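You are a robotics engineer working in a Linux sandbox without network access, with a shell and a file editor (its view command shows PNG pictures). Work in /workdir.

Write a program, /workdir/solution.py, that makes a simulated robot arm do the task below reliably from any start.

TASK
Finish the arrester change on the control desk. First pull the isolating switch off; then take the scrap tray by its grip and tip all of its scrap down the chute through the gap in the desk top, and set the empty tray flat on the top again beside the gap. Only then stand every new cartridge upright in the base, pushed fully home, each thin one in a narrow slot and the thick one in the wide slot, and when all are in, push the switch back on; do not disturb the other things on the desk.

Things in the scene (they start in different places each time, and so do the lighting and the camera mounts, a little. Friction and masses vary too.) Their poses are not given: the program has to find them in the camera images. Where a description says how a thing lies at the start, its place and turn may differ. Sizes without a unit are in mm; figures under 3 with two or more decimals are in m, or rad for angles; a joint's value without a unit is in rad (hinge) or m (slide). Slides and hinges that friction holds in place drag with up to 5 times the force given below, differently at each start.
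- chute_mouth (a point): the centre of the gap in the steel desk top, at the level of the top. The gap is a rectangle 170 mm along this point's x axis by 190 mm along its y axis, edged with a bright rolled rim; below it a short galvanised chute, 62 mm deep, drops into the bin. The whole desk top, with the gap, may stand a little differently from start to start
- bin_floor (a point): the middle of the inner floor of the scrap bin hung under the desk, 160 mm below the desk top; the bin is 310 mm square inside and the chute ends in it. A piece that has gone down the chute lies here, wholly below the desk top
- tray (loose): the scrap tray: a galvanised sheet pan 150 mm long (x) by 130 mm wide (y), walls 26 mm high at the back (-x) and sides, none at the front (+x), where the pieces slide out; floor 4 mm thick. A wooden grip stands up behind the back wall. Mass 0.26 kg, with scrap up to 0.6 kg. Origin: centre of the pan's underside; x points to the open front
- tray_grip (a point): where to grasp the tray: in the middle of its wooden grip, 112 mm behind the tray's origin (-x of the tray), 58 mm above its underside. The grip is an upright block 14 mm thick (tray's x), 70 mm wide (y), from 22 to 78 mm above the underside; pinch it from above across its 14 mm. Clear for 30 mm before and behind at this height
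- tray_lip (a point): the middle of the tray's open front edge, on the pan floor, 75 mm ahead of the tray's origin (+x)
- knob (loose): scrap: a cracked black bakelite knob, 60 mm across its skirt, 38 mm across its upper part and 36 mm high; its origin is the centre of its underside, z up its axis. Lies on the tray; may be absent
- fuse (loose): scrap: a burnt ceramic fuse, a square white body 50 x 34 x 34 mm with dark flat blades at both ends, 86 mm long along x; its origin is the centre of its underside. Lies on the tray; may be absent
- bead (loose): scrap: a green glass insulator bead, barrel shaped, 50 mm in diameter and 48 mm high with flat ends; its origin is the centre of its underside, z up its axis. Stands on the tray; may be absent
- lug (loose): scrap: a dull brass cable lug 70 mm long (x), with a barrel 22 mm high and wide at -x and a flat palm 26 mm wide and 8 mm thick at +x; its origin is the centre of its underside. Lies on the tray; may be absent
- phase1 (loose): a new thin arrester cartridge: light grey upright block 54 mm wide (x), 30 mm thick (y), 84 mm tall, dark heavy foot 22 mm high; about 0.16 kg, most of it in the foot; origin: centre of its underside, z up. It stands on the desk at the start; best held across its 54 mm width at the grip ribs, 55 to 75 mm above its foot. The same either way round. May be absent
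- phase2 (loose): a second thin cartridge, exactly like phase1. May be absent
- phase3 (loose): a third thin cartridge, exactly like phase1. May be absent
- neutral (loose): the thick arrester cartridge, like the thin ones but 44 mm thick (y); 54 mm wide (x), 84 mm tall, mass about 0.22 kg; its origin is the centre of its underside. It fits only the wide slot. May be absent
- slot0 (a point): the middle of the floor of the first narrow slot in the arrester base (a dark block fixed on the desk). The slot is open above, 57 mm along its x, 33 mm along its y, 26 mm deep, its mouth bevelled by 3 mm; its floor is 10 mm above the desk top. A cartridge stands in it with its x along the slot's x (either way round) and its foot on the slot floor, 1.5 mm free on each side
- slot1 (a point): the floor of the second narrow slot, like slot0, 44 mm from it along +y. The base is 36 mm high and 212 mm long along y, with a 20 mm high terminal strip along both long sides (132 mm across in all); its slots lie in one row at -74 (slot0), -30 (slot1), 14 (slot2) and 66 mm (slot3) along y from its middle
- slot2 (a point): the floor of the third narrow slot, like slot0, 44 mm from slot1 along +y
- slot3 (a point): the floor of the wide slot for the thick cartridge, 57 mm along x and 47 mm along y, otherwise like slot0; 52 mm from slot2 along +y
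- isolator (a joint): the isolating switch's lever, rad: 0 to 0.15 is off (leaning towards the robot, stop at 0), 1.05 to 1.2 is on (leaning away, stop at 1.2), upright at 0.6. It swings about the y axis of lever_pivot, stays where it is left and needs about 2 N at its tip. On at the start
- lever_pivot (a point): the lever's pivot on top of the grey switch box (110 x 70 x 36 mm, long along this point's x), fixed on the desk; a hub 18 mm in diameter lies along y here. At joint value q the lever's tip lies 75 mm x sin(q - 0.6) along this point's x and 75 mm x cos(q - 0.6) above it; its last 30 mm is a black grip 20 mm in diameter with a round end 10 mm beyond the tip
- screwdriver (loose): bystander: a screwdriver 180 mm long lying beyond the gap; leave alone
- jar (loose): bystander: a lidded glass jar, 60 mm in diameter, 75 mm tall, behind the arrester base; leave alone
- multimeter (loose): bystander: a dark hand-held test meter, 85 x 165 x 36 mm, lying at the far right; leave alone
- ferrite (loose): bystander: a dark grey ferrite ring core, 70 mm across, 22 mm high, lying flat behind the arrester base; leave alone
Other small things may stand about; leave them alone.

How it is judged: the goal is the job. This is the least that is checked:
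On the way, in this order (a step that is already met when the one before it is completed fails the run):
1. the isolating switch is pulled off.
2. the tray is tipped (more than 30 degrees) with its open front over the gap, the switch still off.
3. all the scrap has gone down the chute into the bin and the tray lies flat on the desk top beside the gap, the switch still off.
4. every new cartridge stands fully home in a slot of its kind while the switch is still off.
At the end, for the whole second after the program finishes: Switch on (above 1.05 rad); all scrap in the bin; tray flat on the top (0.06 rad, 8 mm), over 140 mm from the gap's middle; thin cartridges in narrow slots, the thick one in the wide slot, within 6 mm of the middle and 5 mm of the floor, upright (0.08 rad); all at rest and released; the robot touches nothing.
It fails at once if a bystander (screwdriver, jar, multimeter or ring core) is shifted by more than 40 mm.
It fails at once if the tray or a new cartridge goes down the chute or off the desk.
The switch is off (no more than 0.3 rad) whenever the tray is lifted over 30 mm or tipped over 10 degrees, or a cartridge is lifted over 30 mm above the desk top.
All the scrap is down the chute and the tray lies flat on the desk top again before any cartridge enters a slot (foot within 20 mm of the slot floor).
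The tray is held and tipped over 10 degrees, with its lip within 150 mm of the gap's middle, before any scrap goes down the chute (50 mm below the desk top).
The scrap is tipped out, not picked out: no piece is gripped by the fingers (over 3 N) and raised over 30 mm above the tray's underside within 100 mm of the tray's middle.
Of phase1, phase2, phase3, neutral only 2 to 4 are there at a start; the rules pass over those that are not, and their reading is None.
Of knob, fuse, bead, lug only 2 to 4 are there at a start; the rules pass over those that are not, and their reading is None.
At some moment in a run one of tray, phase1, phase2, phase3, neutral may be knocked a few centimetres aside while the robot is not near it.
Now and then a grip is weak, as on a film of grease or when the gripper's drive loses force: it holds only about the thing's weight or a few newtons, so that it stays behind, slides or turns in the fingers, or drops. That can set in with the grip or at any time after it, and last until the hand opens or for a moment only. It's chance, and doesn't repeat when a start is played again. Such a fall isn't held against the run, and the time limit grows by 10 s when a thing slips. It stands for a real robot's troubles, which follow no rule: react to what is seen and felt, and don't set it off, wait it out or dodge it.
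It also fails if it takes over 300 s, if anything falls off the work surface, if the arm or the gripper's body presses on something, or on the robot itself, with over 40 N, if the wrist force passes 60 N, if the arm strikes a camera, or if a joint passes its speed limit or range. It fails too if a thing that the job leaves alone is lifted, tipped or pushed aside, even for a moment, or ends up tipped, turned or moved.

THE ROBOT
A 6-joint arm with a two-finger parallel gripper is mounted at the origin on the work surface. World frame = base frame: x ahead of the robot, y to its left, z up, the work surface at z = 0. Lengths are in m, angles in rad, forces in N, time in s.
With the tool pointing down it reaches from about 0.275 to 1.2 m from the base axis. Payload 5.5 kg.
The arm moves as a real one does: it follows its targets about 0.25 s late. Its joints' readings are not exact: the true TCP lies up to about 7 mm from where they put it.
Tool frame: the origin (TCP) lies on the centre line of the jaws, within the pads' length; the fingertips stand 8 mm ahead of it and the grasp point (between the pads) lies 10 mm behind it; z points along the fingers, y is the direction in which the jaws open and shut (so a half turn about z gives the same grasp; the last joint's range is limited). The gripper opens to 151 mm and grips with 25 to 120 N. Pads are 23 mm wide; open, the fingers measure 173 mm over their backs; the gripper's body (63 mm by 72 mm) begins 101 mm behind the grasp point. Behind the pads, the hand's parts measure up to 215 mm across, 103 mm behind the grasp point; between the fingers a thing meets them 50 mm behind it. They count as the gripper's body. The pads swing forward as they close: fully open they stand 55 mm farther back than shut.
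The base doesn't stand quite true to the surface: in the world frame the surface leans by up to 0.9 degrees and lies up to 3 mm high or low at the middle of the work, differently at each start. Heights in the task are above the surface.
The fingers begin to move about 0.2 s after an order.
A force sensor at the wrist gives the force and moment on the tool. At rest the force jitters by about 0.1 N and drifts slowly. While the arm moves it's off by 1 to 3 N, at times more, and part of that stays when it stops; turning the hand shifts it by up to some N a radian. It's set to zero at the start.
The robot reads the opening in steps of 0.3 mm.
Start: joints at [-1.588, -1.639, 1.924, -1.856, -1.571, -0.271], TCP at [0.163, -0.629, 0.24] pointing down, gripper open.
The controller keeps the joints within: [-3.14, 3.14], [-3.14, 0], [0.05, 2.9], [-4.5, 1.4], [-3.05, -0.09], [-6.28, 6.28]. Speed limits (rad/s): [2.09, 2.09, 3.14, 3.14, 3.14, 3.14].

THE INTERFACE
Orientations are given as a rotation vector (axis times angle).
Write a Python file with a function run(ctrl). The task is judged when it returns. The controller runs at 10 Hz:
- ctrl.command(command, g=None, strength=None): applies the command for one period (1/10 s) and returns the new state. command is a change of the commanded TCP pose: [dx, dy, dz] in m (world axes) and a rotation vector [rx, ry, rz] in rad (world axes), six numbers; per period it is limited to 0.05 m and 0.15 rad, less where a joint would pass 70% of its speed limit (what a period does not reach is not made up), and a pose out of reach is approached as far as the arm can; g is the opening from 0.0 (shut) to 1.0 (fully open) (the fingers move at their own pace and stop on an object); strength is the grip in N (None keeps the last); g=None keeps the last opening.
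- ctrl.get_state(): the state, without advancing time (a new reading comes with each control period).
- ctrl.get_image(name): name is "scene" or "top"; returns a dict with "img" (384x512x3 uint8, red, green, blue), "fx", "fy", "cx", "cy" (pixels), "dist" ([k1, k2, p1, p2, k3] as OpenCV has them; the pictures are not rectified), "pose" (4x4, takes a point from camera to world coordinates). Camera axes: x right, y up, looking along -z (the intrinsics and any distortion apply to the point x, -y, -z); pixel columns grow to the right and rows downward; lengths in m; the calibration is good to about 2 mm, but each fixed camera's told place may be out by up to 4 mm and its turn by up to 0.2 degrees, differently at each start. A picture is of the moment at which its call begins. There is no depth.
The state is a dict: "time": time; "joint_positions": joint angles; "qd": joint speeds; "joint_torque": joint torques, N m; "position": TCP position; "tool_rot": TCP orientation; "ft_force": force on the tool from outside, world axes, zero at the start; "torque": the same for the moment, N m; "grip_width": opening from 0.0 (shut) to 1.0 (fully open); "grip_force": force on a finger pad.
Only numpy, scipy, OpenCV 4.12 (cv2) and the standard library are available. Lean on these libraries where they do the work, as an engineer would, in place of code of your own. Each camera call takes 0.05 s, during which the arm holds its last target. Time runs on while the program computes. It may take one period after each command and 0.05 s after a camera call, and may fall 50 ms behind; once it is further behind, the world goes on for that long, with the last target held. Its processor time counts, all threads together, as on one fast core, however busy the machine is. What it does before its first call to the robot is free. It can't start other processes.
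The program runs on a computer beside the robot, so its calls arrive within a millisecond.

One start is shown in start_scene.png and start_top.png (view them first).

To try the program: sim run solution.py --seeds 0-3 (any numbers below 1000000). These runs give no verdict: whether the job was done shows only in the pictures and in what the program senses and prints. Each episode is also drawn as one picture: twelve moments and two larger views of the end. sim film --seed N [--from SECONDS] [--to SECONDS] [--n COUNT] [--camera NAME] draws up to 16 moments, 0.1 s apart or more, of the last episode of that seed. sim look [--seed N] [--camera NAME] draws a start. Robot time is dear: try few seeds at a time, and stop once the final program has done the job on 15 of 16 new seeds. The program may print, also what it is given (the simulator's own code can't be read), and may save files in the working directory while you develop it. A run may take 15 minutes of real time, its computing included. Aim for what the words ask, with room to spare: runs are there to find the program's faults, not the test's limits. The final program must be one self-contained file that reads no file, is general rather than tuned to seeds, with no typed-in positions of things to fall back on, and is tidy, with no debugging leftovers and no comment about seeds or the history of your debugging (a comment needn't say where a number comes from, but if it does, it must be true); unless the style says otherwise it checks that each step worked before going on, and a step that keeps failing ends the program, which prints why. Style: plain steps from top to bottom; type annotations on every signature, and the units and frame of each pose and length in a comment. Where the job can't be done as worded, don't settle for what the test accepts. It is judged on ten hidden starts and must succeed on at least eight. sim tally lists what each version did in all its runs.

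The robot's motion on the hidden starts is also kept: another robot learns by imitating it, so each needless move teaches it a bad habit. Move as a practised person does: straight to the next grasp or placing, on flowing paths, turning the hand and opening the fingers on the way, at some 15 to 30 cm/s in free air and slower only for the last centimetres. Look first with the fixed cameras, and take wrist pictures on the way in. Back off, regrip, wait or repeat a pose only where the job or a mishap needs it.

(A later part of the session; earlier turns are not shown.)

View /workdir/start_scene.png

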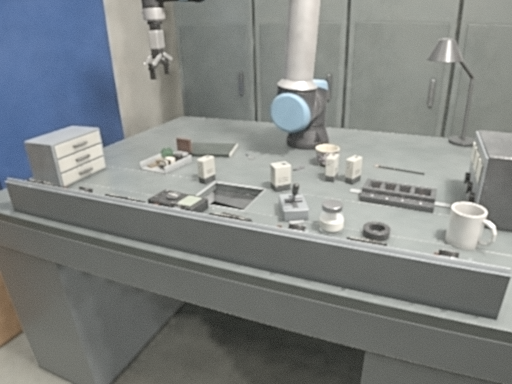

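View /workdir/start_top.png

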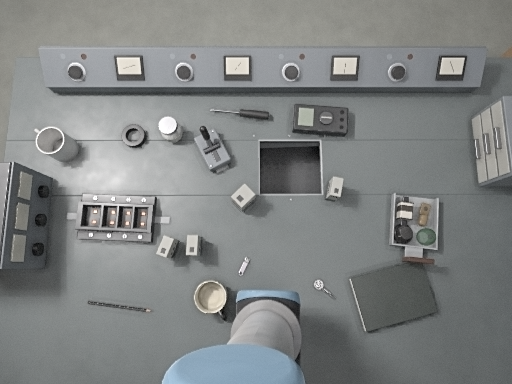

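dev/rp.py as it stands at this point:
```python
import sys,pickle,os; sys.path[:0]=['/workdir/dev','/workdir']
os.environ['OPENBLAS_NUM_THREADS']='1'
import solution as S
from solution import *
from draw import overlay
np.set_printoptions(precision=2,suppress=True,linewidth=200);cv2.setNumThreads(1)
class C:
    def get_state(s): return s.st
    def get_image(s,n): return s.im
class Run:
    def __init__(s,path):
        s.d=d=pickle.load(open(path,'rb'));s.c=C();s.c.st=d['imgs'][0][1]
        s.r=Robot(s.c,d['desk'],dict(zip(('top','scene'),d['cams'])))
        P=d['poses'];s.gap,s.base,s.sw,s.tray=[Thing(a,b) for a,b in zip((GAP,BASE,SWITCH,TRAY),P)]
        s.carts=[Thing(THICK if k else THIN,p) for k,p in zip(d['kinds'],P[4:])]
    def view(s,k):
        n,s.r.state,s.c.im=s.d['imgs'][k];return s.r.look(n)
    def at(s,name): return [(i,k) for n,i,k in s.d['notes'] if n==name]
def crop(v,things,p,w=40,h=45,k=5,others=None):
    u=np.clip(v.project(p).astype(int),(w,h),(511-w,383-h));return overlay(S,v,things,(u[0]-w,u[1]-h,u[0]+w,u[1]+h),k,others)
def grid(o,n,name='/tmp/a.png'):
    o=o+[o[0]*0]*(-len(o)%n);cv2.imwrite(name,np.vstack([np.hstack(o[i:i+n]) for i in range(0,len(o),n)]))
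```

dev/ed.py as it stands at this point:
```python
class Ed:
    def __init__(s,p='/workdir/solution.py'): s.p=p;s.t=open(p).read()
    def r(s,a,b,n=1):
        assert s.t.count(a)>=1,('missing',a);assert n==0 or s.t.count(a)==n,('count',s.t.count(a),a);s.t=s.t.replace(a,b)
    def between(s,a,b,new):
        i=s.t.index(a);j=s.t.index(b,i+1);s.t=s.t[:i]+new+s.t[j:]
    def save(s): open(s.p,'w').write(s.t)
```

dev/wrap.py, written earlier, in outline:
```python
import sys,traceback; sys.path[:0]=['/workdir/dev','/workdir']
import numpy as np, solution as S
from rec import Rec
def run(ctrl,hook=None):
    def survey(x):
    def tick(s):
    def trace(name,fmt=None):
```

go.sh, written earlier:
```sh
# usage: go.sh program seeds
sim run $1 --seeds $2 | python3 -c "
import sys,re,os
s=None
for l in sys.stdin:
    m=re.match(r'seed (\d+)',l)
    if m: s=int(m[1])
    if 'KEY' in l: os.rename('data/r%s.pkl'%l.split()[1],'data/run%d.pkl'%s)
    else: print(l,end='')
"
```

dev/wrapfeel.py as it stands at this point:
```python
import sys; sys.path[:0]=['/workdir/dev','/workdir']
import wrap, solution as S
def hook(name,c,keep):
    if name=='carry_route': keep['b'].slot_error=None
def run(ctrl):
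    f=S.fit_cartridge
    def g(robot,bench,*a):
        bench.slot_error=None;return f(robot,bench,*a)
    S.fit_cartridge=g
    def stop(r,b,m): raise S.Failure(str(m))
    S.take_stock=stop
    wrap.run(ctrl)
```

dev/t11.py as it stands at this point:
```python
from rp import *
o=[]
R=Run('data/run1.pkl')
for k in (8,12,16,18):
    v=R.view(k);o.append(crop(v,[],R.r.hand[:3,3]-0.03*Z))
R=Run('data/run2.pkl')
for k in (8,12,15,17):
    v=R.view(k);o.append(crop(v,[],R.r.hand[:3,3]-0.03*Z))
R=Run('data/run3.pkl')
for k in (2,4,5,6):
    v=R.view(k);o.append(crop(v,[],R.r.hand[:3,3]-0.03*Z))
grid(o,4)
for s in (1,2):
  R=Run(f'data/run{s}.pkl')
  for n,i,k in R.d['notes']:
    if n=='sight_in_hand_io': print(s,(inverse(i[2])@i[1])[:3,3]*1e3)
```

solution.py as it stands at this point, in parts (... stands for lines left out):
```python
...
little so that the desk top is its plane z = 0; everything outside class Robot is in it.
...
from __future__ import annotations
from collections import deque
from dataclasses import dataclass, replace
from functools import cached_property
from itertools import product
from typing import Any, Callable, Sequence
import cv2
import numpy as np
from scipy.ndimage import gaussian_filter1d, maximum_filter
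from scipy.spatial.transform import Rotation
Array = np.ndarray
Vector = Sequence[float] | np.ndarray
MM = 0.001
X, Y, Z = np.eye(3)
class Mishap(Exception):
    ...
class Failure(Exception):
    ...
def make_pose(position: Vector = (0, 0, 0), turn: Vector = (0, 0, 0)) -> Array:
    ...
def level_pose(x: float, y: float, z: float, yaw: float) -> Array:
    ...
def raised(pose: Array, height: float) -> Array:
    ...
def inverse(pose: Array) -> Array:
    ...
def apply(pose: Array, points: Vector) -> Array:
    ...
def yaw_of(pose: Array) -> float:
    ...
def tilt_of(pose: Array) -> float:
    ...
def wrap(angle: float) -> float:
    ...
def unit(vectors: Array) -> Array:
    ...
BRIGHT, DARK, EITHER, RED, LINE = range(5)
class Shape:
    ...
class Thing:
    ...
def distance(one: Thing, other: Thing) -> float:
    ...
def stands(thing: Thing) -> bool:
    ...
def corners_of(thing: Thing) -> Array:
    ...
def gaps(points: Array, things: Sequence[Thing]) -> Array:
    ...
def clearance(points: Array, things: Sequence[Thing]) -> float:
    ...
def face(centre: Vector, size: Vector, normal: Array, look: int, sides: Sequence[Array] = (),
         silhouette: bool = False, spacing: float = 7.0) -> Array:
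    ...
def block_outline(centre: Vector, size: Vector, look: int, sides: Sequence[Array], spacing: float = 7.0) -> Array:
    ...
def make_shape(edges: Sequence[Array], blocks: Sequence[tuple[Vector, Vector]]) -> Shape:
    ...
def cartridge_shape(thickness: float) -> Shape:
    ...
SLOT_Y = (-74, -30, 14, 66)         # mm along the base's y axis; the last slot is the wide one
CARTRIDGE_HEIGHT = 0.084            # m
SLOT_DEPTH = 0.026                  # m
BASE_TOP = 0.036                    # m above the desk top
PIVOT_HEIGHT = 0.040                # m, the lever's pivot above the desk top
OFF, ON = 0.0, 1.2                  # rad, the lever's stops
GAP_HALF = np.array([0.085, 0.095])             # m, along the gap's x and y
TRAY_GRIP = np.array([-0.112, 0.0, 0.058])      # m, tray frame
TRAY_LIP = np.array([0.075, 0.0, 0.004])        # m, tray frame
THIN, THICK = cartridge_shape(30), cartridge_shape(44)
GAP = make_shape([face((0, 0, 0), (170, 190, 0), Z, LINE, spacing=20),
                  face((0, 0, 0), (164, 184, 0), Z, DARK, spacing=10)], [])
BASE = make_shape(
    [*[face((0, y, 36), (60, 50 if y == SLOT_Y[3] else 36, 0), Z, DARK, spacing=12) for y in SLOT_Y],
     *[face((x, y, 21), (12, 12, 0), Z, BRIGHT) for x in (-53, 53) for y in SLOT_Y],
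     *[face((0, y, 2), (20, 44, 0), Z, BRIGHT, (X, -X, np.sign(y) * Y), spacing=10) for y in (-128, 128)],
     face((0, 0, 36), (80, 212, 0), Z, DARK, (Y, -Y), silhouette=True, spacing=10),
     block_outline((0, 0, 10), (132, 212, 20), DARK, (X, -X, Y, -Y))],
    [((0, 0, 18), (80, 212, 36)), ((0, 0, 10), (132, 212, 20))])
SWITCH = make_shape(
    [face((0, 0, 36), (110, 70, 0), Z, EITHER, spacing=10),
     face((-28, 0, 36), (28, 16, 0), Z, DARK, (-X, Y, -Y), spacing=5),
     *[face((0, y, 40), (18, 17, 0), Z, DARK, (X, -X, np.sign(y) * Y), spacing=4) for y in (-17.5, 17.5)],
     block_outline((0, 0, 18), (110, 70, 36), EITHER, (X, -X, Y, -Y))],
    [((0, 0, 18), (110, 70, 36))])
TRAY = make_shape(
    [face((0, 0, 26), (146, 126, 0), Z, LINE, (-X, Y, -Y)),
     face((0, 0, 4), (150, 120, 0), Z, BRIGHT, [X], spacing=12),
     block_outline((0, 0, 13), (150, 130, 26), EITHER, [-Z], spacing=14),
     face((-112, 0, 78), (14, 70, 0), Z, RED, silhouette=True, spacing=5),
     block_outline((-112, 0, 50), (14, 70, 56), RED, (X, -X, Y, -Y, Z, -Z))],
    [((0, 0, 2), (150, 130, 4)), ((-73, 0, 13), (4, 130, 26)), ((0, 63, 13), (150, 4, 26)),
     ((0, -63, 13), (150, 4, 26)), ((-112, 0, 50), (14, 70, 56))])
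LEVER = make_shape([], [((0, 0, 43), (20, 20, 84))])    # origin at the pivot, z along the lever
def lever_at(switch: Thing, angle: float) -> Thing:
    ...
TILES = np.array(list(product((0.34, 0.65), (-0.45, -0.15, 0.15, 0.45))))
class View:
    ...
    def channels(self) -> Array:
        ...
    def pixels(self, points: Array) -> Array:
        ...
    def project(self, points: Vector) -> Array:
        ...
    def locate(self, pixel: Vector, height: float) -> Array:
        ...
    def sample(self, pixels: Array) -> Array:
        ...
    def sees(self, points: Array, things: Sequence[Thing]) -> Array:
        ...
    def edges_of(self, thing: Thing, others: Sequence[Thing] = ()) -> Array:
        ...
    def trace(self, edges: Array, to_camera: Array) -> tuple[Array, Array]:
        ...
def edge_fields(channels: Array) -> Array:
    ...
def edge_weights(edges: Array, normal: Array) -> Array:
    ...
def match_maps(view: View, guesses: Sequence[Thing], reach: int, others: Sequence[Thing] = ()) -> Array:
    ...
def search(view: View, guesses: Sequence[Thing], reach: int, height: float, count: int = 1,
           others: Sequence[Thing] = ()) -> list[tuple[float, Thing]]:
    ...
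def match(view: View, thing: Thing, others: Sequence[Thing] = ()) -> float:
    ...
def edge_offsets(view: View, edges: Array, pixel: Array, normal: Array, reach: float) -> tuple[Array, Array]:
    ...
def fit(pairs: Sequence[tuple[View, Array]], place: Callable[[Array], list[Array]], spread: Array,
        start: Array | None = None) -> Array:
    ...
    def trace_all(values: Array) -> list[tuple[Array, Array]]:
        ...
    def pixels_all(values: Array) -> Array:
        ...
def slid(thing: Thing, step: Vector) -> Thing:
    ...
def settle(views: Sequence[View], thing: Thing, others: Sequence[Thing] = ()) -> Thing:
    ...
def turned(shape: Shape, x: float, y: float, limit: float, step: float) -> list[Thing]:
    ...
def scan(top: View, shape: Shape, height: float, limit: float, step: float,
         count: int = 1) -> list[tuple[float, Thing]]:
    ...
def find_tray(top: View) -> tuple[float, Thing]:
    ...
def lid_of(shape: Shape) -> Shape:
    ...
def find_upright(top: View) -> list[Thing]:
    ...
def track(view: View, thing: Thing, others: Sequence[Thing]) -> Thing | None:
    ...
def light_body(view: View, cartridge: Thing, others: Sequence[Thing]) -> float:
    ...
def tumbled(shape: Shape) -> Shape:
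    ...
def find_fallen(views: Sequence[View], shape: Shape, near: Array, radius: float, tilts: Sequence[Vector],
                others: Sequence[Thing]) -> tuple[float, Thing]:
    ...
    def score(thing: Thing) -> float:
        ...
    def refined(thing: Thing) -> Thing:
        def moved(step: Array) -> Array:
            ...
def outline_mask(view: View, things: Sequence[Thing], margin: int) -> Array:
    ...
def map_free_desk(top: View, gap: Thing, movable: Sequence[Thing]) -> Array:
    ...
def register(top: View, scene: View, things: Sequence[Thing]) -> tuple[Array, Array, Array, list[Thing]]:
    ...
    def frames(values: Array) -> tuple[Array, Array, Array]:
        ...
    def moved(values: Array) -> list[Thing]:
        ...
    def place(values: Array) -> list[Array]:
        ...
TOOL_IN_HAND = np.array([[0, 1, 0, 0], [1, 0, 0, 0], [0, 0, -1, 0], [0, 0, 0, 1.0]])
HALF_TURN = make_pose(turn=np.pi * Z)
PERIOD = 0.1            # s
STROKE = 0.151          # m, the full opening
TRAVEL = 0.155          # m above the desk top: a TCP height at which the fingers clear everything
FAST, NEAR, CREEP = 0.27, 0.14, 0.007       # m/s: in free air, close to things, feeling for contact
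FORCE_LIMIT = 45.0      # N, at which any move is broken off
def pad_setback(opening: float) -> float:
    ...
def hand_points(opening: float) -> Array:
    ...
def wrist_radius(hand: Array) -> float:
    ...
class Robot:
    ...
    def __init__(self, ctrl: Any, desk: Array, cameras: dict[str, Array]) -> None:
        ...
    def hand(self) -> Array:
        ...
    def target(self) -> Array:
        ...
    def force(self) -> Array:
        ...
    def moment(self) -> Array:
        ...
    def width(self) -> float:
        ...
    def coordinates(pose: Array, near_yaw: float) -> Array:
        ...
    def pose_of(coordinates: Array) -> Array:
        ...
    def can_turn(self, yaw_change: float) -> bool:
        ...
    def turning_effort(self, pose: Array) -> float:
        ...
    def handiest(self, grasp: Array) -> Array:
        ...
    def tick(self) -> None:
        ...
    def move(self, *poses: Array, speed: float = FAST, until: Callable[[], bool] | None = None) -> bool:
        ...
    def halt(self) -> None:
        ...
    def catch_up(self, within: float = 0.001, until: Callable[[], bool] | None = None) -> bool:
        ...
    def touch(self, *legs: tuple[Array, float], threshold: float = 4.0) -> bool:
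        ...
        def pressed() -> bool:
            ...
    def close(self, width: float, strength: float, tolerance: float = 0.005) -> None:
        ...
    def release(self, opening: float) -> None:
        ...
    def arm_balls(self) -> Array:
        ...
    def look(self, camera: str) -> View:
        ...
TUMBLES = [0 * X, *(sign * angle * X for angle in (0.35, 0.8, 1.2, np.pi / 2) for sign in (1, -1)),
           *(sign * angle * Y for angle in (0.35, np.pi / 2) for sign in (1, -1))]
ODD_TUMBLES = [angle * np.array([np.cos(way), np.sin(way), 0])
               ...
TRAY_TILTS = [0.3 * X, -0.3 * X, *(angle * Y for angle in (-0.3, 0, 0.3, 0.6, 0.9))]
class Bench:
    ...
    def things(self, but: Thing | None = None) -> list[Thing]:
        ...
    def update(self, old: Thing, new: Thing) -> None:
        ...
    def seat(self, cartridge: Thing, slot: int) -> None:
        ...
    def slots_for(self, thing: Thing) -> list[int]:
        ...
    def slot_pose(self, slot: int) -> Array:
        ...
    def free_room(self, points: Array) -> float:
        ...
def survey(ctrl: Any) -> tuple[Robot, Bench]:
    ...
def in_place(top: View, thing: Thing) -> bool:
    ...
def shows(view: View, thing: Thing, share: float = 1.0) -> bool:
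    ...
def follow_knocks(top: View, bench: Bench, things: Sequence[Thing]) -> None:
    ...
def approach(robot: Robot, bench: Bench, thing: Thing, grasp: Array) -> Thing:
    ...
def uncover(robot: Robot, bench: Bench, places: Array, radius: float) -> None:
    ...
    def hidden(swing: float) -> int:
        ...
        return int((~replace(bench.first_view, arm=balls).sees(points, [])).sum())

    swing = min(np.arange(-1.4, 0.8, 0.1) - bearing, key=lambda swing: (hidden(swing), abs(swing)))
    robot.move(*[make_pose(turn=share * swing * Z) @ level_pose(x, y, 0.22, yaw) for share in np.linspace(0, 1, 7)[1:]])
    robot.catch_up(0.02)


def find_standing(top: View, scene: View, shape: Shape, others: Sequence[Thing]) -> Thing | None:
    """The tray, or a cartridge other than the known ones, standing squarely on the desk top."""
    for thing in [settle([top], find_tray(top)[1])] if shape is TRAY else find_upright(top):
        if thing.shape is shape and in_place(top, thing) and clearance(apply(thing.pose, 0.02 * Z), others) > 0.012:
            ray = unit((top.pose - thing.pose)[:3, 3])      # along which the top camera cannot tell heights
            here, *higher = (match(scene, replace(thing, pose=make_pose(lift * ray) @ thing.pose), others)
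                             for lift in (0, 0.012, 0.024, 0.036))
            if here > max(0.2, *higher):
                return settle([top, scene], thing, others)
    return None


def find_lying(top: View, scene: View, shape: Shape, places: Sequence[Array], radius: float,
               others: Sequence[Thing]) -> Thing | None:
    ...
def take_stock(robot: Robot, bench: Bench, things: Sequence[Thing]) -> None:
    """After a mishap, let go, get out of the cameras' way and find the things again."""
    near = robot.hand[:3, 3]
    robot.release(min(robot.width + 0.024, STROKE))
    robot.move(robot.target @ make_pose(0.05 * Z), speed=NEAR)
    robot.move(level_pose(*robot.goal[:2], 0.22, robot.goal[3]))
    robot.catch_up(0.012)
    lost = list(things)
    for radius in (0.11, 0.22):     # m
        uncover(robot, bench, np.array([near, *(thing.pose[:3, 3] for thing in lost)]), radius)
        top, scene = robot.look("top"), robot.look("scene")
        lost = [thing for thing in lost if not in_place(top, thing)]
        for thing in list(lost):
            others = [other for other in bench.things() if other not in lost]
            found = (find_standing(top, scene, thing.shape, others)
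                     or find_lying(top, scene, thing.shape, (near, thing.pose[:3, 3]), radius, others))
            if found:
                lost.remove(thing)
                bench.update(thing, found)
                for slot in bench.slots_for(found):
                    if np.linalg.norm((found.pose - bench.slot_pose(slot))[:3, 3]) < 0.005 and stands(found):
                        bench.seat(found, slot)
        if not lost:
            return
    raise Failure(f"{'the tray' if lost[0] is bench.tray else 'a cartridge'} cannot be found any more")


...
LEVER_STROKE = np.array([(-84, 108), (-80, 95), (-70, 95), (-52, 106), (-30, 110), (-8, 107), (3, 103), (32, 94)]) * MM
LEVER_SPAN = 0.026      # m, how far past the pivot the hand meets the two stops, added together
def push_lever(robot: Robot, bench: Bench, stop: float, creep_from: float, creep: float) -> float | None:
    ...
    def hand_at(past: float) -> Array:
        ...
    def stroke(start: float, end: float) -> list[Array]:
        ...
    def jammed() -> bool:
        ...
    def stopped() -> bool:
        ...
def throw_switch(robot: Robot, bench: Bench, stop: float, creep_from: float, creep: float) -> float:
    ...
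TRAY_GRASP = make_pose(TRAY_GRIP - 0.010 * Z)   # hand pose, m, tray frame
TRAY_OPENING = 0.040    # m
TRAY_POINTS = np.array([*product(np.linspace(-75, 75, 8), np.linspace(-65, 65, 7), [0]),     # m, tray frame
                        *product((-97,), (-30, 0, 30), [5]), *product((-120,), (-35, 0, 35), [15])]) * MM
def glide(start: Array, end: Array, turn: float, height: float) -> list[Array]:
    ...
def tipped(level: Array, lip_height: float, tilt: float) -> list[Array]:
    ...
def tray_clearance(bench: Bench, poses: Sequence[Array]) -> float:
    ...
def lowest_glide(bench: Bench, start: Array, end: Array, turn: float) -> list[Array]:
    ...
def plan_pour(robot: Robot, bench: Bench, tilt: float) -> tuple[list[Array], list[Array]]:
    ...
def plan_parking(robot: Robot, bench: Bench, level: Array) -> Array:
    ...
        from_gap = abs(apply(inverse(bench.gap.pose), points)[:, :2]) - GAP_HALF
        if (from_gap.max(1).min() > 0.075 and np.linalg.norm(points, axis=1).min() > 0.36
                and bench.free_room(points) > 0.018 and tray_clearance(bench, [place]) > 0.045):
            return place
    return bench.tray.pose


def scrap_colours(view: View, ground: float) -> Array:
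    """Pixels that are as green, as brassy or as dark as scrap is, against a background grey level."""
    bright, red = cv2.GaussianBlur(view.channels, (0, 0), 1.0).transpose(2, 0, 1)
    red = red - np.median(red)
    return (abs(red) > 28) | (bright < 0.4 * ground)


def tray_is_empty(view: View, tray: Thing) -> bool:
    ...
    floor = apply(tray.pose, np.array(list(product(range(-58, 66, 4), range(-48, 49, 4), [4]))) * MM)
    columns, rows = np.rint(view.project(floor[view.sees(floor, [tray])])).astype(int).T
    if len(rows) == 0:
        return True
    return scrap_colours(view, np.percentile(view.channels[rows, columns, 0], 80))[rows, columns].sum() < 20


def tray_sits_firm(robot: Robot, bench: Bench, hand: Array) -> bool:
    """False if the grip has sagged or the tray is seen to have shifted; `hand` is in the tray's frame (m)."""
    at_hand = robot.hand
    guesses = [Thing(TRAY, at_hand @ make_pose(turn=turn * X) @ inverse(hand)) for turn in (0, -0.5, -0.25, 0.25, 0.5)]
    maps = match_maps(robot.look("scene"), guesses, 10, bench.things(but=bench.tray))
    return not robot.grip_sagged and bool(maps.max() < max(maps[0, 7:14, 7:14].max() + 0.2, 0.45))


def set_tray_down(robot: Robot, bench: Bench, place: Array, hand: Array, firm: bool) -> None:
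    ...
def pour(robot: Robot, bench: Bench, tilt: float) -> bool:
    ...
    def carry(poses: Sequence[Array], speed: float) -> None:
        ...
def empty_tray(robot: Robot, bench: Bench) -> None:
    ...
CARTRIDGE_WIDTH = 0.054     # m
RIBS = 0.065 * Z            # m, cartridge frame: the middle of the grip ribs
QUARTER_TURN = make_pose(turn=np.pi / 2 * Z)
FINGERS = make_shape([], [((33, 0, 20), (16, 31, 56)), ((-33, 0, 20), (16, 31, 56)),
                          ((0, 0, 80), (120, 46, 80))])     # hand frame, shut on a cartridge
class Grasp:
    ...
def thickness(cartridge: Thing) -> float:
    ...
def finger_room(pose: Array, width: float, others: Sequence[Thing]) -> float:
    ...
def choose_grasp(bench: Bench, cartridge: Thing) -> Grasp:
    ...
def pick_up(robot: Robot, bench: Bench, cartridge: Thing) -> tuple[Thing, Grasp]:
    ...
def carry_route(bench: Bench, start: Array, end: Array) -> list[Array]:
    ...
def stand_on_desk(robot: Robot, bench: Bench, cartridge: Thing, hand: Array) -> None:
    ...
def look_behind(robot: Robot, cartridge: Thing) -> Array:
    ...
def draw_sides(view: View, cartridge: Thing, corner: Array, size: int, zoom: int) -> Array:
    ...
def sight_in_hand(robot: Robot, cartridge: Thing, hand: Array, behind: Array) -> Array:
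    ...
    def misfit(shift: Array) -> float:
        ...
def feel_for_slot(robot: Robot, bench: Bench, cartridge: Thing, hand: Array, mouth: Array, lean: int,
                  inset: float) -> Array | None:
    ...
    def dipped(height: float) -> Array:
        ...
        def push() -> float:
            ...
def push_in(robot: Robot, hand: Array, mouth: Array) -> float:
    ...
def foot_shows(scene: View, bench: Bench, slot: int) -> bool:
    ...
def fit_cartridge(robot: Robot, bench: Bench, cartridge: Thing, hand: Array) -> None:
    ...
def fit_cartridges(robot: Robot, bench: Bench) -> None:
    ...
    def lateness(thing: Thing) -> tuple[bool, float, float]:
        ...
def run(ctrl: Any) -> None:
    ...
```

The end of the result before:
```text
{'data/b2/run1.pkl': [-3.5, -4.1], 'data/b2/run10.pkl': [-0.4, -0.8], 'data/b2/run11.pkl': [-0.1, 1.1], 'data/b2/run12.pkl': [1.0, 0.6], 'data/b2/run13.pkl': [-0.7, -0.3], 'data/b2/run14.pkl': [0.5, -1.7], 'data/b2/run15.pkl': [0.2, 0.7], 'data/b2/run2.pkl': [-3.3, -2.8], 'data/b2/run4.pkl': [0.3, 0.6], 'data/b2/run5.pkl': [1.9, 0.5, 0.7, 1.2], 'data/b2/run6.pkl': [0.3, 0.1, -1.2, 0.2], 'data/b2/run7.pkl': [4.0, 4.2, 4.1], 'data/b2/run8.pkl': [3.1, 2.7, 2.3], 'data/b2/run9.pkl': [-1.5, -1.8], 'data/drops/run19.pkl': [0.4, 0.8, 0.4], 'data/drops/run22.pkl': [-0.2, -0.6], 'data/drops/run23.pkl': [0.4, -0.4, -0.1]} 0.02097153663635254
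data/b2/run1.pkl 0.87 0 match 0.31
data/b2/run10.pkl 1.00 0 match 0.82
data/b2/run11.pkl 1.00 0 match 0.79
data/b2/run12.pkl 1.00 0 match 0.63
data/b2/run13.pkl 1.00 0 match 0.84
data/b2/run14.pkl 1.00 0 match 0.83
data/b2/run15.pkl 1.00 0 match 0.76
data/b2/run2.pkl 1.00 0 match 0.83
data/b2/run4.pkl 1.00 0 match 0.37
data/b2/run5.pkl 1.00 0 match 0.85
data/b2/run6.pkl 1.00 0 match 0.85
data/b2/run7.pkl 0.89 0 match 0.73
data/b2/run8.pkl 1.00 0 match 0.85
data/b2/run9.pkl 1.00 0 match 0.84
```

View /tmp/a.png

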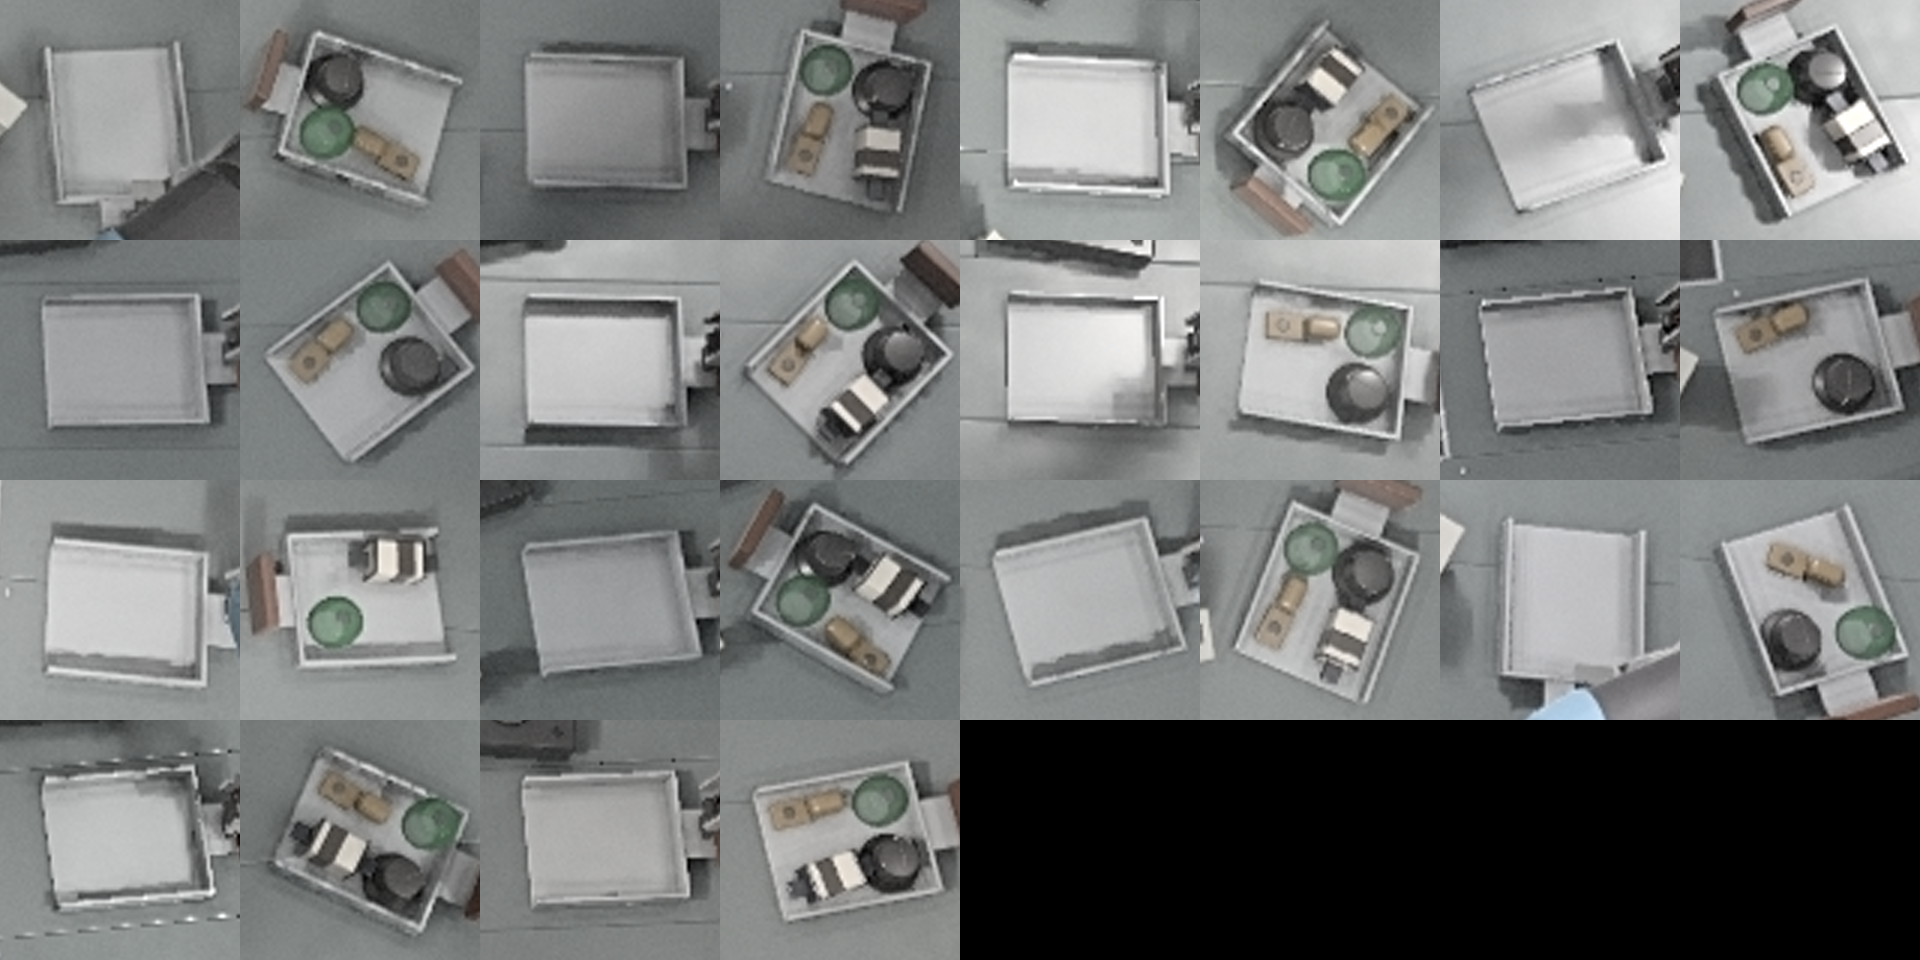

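```bash
cd /workdir && cat > dev/t26.py <<'E'
from rp import *
import glob
def info(v,tray):
    floor=apply(tray.pose,np.array(list(product(range(-54,66,4),range(-44,45,4),[4])))*MM);vis=v.sees(floor,[tray])
    b,r=cv2.GaussianBlur(v.channels,(0,0),.7).transpose(2,0,1)
    c,w=np.rint(v.project(floor[vis])).astype(int).T;b=b[w,c];r=r[w,c];g=np.percentile(b,80)
    r=(r-np.median(r[b>=g]))/b;e=np.hypot(*np.gradient(np.log(cv2.GaussianBlur(v.channels[...,0],(0,0),.7)+5)))[w,c]
    return np.array([np.sort(r)[12],np.sort(r)[-12],np.sort(b)[12]/g,np.sort(e)[-12]])
for f in sorted(glob.glob('data/b2/run*.pkl')):
    R=Run(f)
    for i,k in R.at('tray_is_empty'):
        v=R.view(k-1);H=R.r.hand;tr=max((Thing(TRAY,raised(H@h@inverse(TRAY_GRASP),0)) for h in(np.eye(4),HALF_TURN)),key=lambda t:match_maps(v,[t],2).max())
        print('empty',info(v,track(v,tr,[])or tr))
from u import load
import pickle
for s in range(48):
    d=load(s);sh=d['top'] if isinstance(d,dict) else d[0];v=View(sh,sh['pose'],np.zeros((0,4)));print(s,info(v,settle([v],find_tray(v)[1])),end='\n' if s%3==2 else '   ')
E
cat dev/u.py | head -8; python3 dev/t26.py
```

```text
import pickle,cv2,numpy as np
def load(s): return pickle.load(open(f'/workdir/data/start{s}.pkl','rb'))
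def proj(c,P):
    P=np.asarray(P,float); T=c['pose']; q=(P-T[:3,3])@T[:3,:3]
    x=q[...,0]/-q[...,2]; y=q[...,1]/q[...,2]; f=1+c['dist'][0]*(x*x+y*y)
    return np.stack([c['fx']*x*f+c['cx'],c['fy']*y*f+c['cy']],-1)
def ortho(c,z,x0,x1,y0,y1,r):
    X,Y=np.meshgrid(np.arange(x1,x0,-r),np.arange(y1,y0,-r),indexing='ij')
empty [-0.01  0.    0.9   0.03]
empty [-0.01  0.    0.77  0.04]
empty [-0.    0.    0.82  0.1 ]
empty [-0.01  0.    0.73  0.12]
empty [-0.    0.01  0.94  0.03]
empty [-0.01  0.    0.88  0.17]
empty [-0.02  0.    0.64  0.07]
empty [-0.    0.01  0.93  0.03]
empty [-0.01  0.    0.67  0.16]
empty [-0.01  0.01  0.92  0.03]
empty [-0.    0.01  0.91  0.1 ]
empty [-0.    0.    0.93  0.02]
empty [-0.    0.01  0.88  0.12]
empty [-0.    0.01  0.94  0.03]
0 [-0.01  0.32  0.46  0.36]   1 [-0.34  0.32  0.33  0.29]   2 [-0.    0.34  0.35  0.36]
3 [-0.24  0.32  0.28  0.4 ]   4 [-0.33  0.15  0.45  0.34]   5 [-0.25  0.34  0.26  0.5 ]
6 [-0.21  0.25  0.36  0.33]   7 [-0.2   0.33  0.24  0.31]   8 [-0.24  0.29  0.24  0.49]
9 [-0.2   0.31  0.24  0.57]   10 [-0.26  0.3   0.35  0.37]   11 [-0.27  0.32  0.33  0.44]
12 [-0.35  0.28  0.18  0.53]   13 [-0.21  0.31  0.39  0.33]   14 [-0.17  0.29  0.2   0.53]
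15 [-0.11  0.23  0.34  0.34]   16 [-0.01  0.09  0.21  0.51]   17 [-0.23  0.14  0.5   0.37]
18 [-0.22  0.32  0.53  0.28]   19 [-0.19  0.3   0.41  0.33]   20 [-0.25  0.24  0.43  0.35]
21 [-0.01  0.34  0.34  0.41]   22 [-0.27  0.33  0.48  0.34]   23 [-0.25  0.29  0.53  0.26]
24 [-0.39  0.34  0.23  0.55]   25 [-0.21  0.22  0.37  0.33]   26 [-0.01  0.27  0.33  0.39]
27 [-0.34  0.33  0.26  0.47]   28 [-0.36  0.24  0.26  0.44]   29 [-0.14  0.32  0.3   0.35]
30 [-0.17  0.1   0.41  0.36]   31 [-0.3   0.35  0.34  0.48]   32 [-0.24  0.34  0.29  0.43]
33 [-0.31  0.35  0.57  0.2 ]   34 [-0.16  0.1   0.44  0.3 ]   35 [-0.    0.29  0.36  0.28]
36 [-0.16  0.3   0.47  0.39]   37 [-0.    0.34  0.28  0.4 ]   38 [-0.18  0.09  0.3   0.34]
39 [-0.23  0.25  0.24  0.49]   40 [-0.03  0.13  0.3   0.42]   41 [-0.16  0.23  0.5   0.32]
42 [-0.21  0.23  0.35  0.36]   43 [-0.28  0.28  0.22  0.44]   44 [-0.24  0.33  0.24  0.6 ]
45 [-0.24  0.16  0.22  0.41]   46 [-0.16  0.25  0.34  0.39]   47 [-0.    0.33  0.43  0.39]
```

```bash
cd /workdir && python3 - <<'E'
import sys; sys.path.insert(0,'dev')
from ed import Ed
e=Ed()
e.between('def scrap_colours','def tray_sits_firm','''def tray_is_empty(top: View, tray: Thing) -> bool:
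    """Whether the tray's floor is plain grey all over; scrap is tinted or dark."""
    floor = apply(tray.pose, np.array(list(product(range(-54, 66, 4), range(-44, 45, 4), [4]))) * MM)
    floor = floor[top.sees(floor, [tray])]
    if len(floor) < 300:
        raise Mishap("the arm hides the tray's floor")
    bright, red = top.sample(top.project(floor[None]))[0].T
    light = bright >= np.percentile(bright, 80)
    scrap = (abs(red - np.median(red[light])) > 0.06 * bright + 4) | (bright < 0.52 * bright[light].min())
    return bool(scrap.sum() < 20)


''')
e.save()
E
cat > dev/t27.py <<'E'
from rp import *
import glob,inspect
src=inspect.getsource(tray_is_empty).replace('bool(scrap.sum() < 20)','int(scrap.sum())');exec(src)
o=[]
for f in sorted(glob.glob('data/b2/run*.pkl')):
    R=Run(f)
    for i,k in R.at('tray_is_empty'):
        v=R.view(k-1);H=R.r.hand;tr=max((Thing(TRAY,raised(H@h@inverse(TRAY_GRASP),0)) for h in(np.eye(4),HALF_TURN)),key=lambda t:match_maps(v,[t],2).max())
        o.append(tray_is_empty(v,track(v,tr,[])or tr))
print(o)
from u import load
o=[]
for s in range(48):
    d=load(s);sh=d['top'] if isinstance(d,dict) else d[0];v=View(sh,sh['pose'],np.zeros((0,4)));o.append(tray_is_empty(v,settle([v],find_tray(v)[1])))
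print(sorted(o))
E
python3 dev/t27.py
cat > dev/wraptray.py <<'E'
# emulated tray drop: the drive loses its force at a chosen moment of the first pour
import sys; sys.path[:0]=['/workdir/dev','/workdir']
import wrap as W, solution as S, numpy as np
def run(ctrl):
    st=dict(done=False,n=0)
    def stop(r,b):
        r.move(S.raised(r.target,.22));S.uncover(r,b,np.array([b.gap.pose[:3,3],b.tray.pose[:3,3]]),.2);raise S.Failure('tray test over')
    S.fit_cartridges=stop
    kind=int(abs(ctrl.get_image('top')['pose'][0,3])*1e6)%3 if False else None
    sv=S.survey
    def survey(c):
        r,b=sv(c);st['kind']=int(b.base.pose[0,3]*1e6)%3;print('kind',st['kind']);return r,b
    S.survey=survey
    tk=S.Robot.tick
    def tick(s):
        if not st['done'] and s.held_width is not None:
            st['n']+=1;t=S.tilt_of(s.hand)
            if [st['n']>16,t>.2,t>.6][st['kind']]: st['done']=True;s.opening=.035;print('DROP',round(t,2))
        tk(s)
    S.Robot.tick=tick
    W.run(ctrl)
E
time bash dev/go.sh dev/wraptray.py 30-35
cat > dev/t28.py <<'E'
from rp import *
o=[]
for s in sys.argv[1:]:
    R=Run(f'data/run{s}.pkl');ks=[k for i,k in R.at('find_standing')][:1]+[len(R.d['imgs'])]
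    for k in ks:
        for j in(k-2,k-1): o.append(crop(R.view(j),[],R.gap.pose[:3,3]-.13*Y,100,65,2))
    while len(o)%4: o.append(o[-1]*0)
grid(o,4)
E
python3 dev/t28.py 30 31 32 33 34 35
```

View /tmp/a.png

```text
[0, 0, 0, 0, 0, 0, 0, 0, 0, 0, 0, 0, 0, 0]
[140, 178, 181, 184, 186, 198, 199, 199, 214, 217, 226, 231, 232, 237, 237, 238, 248, 250, 256, 262, 263, 269, 272, 273, 278, 296, 304, 307, 307, 312, 312, 314, 317, 329, 334, 335, 335, 337, 341, 350, 356, 363, 371, 372, 382, 397, 413, 439]
seed 30: ran (32.16 s, 1.26 s of it while the program computed)
  peaks (forces smoothed over 0.04 s; joint_speed as a share of its limit): {'wrist_N': 22.18, 'joint_speed': 0.5}
  printed:
    kind 2
    [0-74] push_lever 7.6
    [137-137] tray_sits_firm True
    DROP 0.61
    Mishap: the load slipped from the fingers.
    [183-183] find_standing [577.3 -71.6   0. ]
    [216-216] tray_sits_firm True
    [234-234] tray_sits_firm True
    [276-276] tray_is_empty True
    [183-276] pour True
    Stopped: tray test over.
seed 31: ran (39.68 s, 17.68 s of it while the program computed)
  peaks (forces smoothed over 0.04 s; joint_speed as a share of its limit): {'wrist_N': 13.11, 'joint_speed': 0.28}
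  printed:
    kind 2
    [0-82] push_lever 13.2
    [142-142] tray_sits_firm True
    DROP 0.61
    Mishap: the load slipped from the fingers.
    [194-194] find_standing None
    [194-194] find_fallen (0.25, array([ 668.5, -238.3,  -12. ]), 0.2)
    [194-194] find_fallen (0.2, array([ 494.1, -490.2,   15.4]), 0.95)
    [201-201] find_standing None
    [201-201] find_fallen (0.33, array([631.7, -61. , -19.6]), 0.19)
    [201-201] find_fallen (0.27, array([ 643.3, -616.2,   48.6]), 0.93)
    Stopped: the tray cannot be found any more.
seed 32: ran (30.45 s, 2.35 s of it while the program computed)
  peaks (forces smoothed over 0.04 s; joint_speed as a share of its limit): {'wrist_N': 14.87, 'joint_speed': 0.37}
  printed:
    kind 0
    [0-76] push_lever 10.2
    [126-126] tray_sits_firm True
    DROP 0.02
    Mishap: the load slipped from the fingers.
    [155-155] find_standing [ 590.2 -162.8    0. ]
    [184-184] tray_sits_firm True
    [202-202] tray_sits_firm True
    A thing has moved by 41 mm; following it.
    [249-249] tray_is_empty True
    [155-249] pour True
    Stopped: tray test over.
seed 33: ran (91.22 s, 47.02 s of it while the program computed)
  peaks (forces smoothed over 0.04 s; joint_speed as a share of its limit): {'wrist_N': 18.83, 'joint_speed': 0.41}
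  printed:
    kind 2
    [0-75] push_lever 10.8
    [133-133] tray_sits_firm True
    DROP 0.61
    Mishap: the load slipped from the fingers.
    [185-185] find_standing None
    [185-185] find_fallen (0.25, array([ 567.2, -194.9,   18. ]), 0.11)
    [185-185] find_fallen (0.19, array([ 432.6, -318. ,   12. ]), 0.11)
    [192-192] find_standing None
    [192-192] find_fallen (0.42, array([587.8, -30.8,  20.2]), 0.3)
    Mishap: the fingers did not close on the thing.
    [256-256] find_standing None
    [256-256] find_fallen (0.36, array([588.5, -20.6,  20.2]), 0.3)
    [256-256] find_fallen (0.34, array([594.2, -58.3, -11.8]), 0.08)
    [262-262] find_standing None
    [262-262] find_fallen (0.37, array([588.6, -20.5,  20.3]), 0.3)
    [262-262] find_fallen (0.38, array([580.2, -25.5,  33.1]), 0.07)
    Mishap: a thing is not seen where it was.
    [304-304] find_standing None
    [304-304] find_fallen (0.34, array([587.8, -30.9,  20.1]), 0.3)
    [304-304] find_fallen (0.34, array([587.7, -30.9,  20.2]), 0.29)
    [313-313] find_standing None
    [313-313] find_fallen (0.4, array([580.3, -21.1,  32.6]), 0.08)
    Mishap: the fingers did not close on the thing.
    [386-386] find_standing None
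    [386-386] find_fallen (0.3, array([576.7, -21.8,  39.2]), 0.03)
    [386-386] find_fallen (0.35, array([579.4, -21.9,  33. ]), 0.07)
    [414-414] find_standing None
    [414-414] find_fallen (0.37, array([585.5, -70.8, -17.1]), 0.13)
    [414-414] find_fallen (0.34, array([595. , -21.7,  39.5]), 0.09)
    Stopped: the tray cannot be found any more.
seed 34: ran (28.47 s, 1.07 s of it while the program computed)
  peaks (forces smoothed over 0.04 s; joint_speed as a share of its limit): {'wrist_N': 17.81, 'joint_speed': 0.37}
  printed:
    kind 0
    [0-75] push_lever 10.8
    [126-126] tray_sits_firm True
    DROP 0.0
    Mishap: the load slipped from the fingers.
    [151-151] find_standing [ 619.4 -174.8    0. ]
    [182-182] tray_sits_firm True
    [200-200] tray_sits_firm True
    [242-242] tray_is_empty True
    [151-242] pour True
    Stopped: tray test over.
seed 35: ran (34.98 s, 1.63 s of it while the program computed)
  peaks (forces smoothed over 0.04 s; joint_speed as a share of its limit): {'wrist_N': 14.42, 'joint_speed': 0.3}
  printed:
    kind 2
    [0-77] push_lever 11.0
    [139-139] tray_sits_firm True
    DROP 0.61
    Mishap: the load slipped from the fingers.
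    [192-192] find_standing [ 591.4 -100.4    0. ]
    [235-235] tray_sits_firm True
    [253-253] tray_sits_firm True
    [300-300] tray_is_empty True
    [192-300] pour True
    Stopped: tray test over.
seed 30 drawn, picture: /workdir/pics/film_91_30.png
seed 31 drawn, picture: /workdir/pics/film_91_31.png
seed 32 drawn, picture: /workdir/pics/film_91_32.png
seed 33 drawn, picture: /workdir/pics/film_91_33.png
seed 34 drawn, picture: /workdir/pics/film_91_34.png
seed 35 drawn, picture: /workdir/pics/film_91_35.png
6 run

real	2m56.218s
user	0m0.068s
sys	0m0.021s
```

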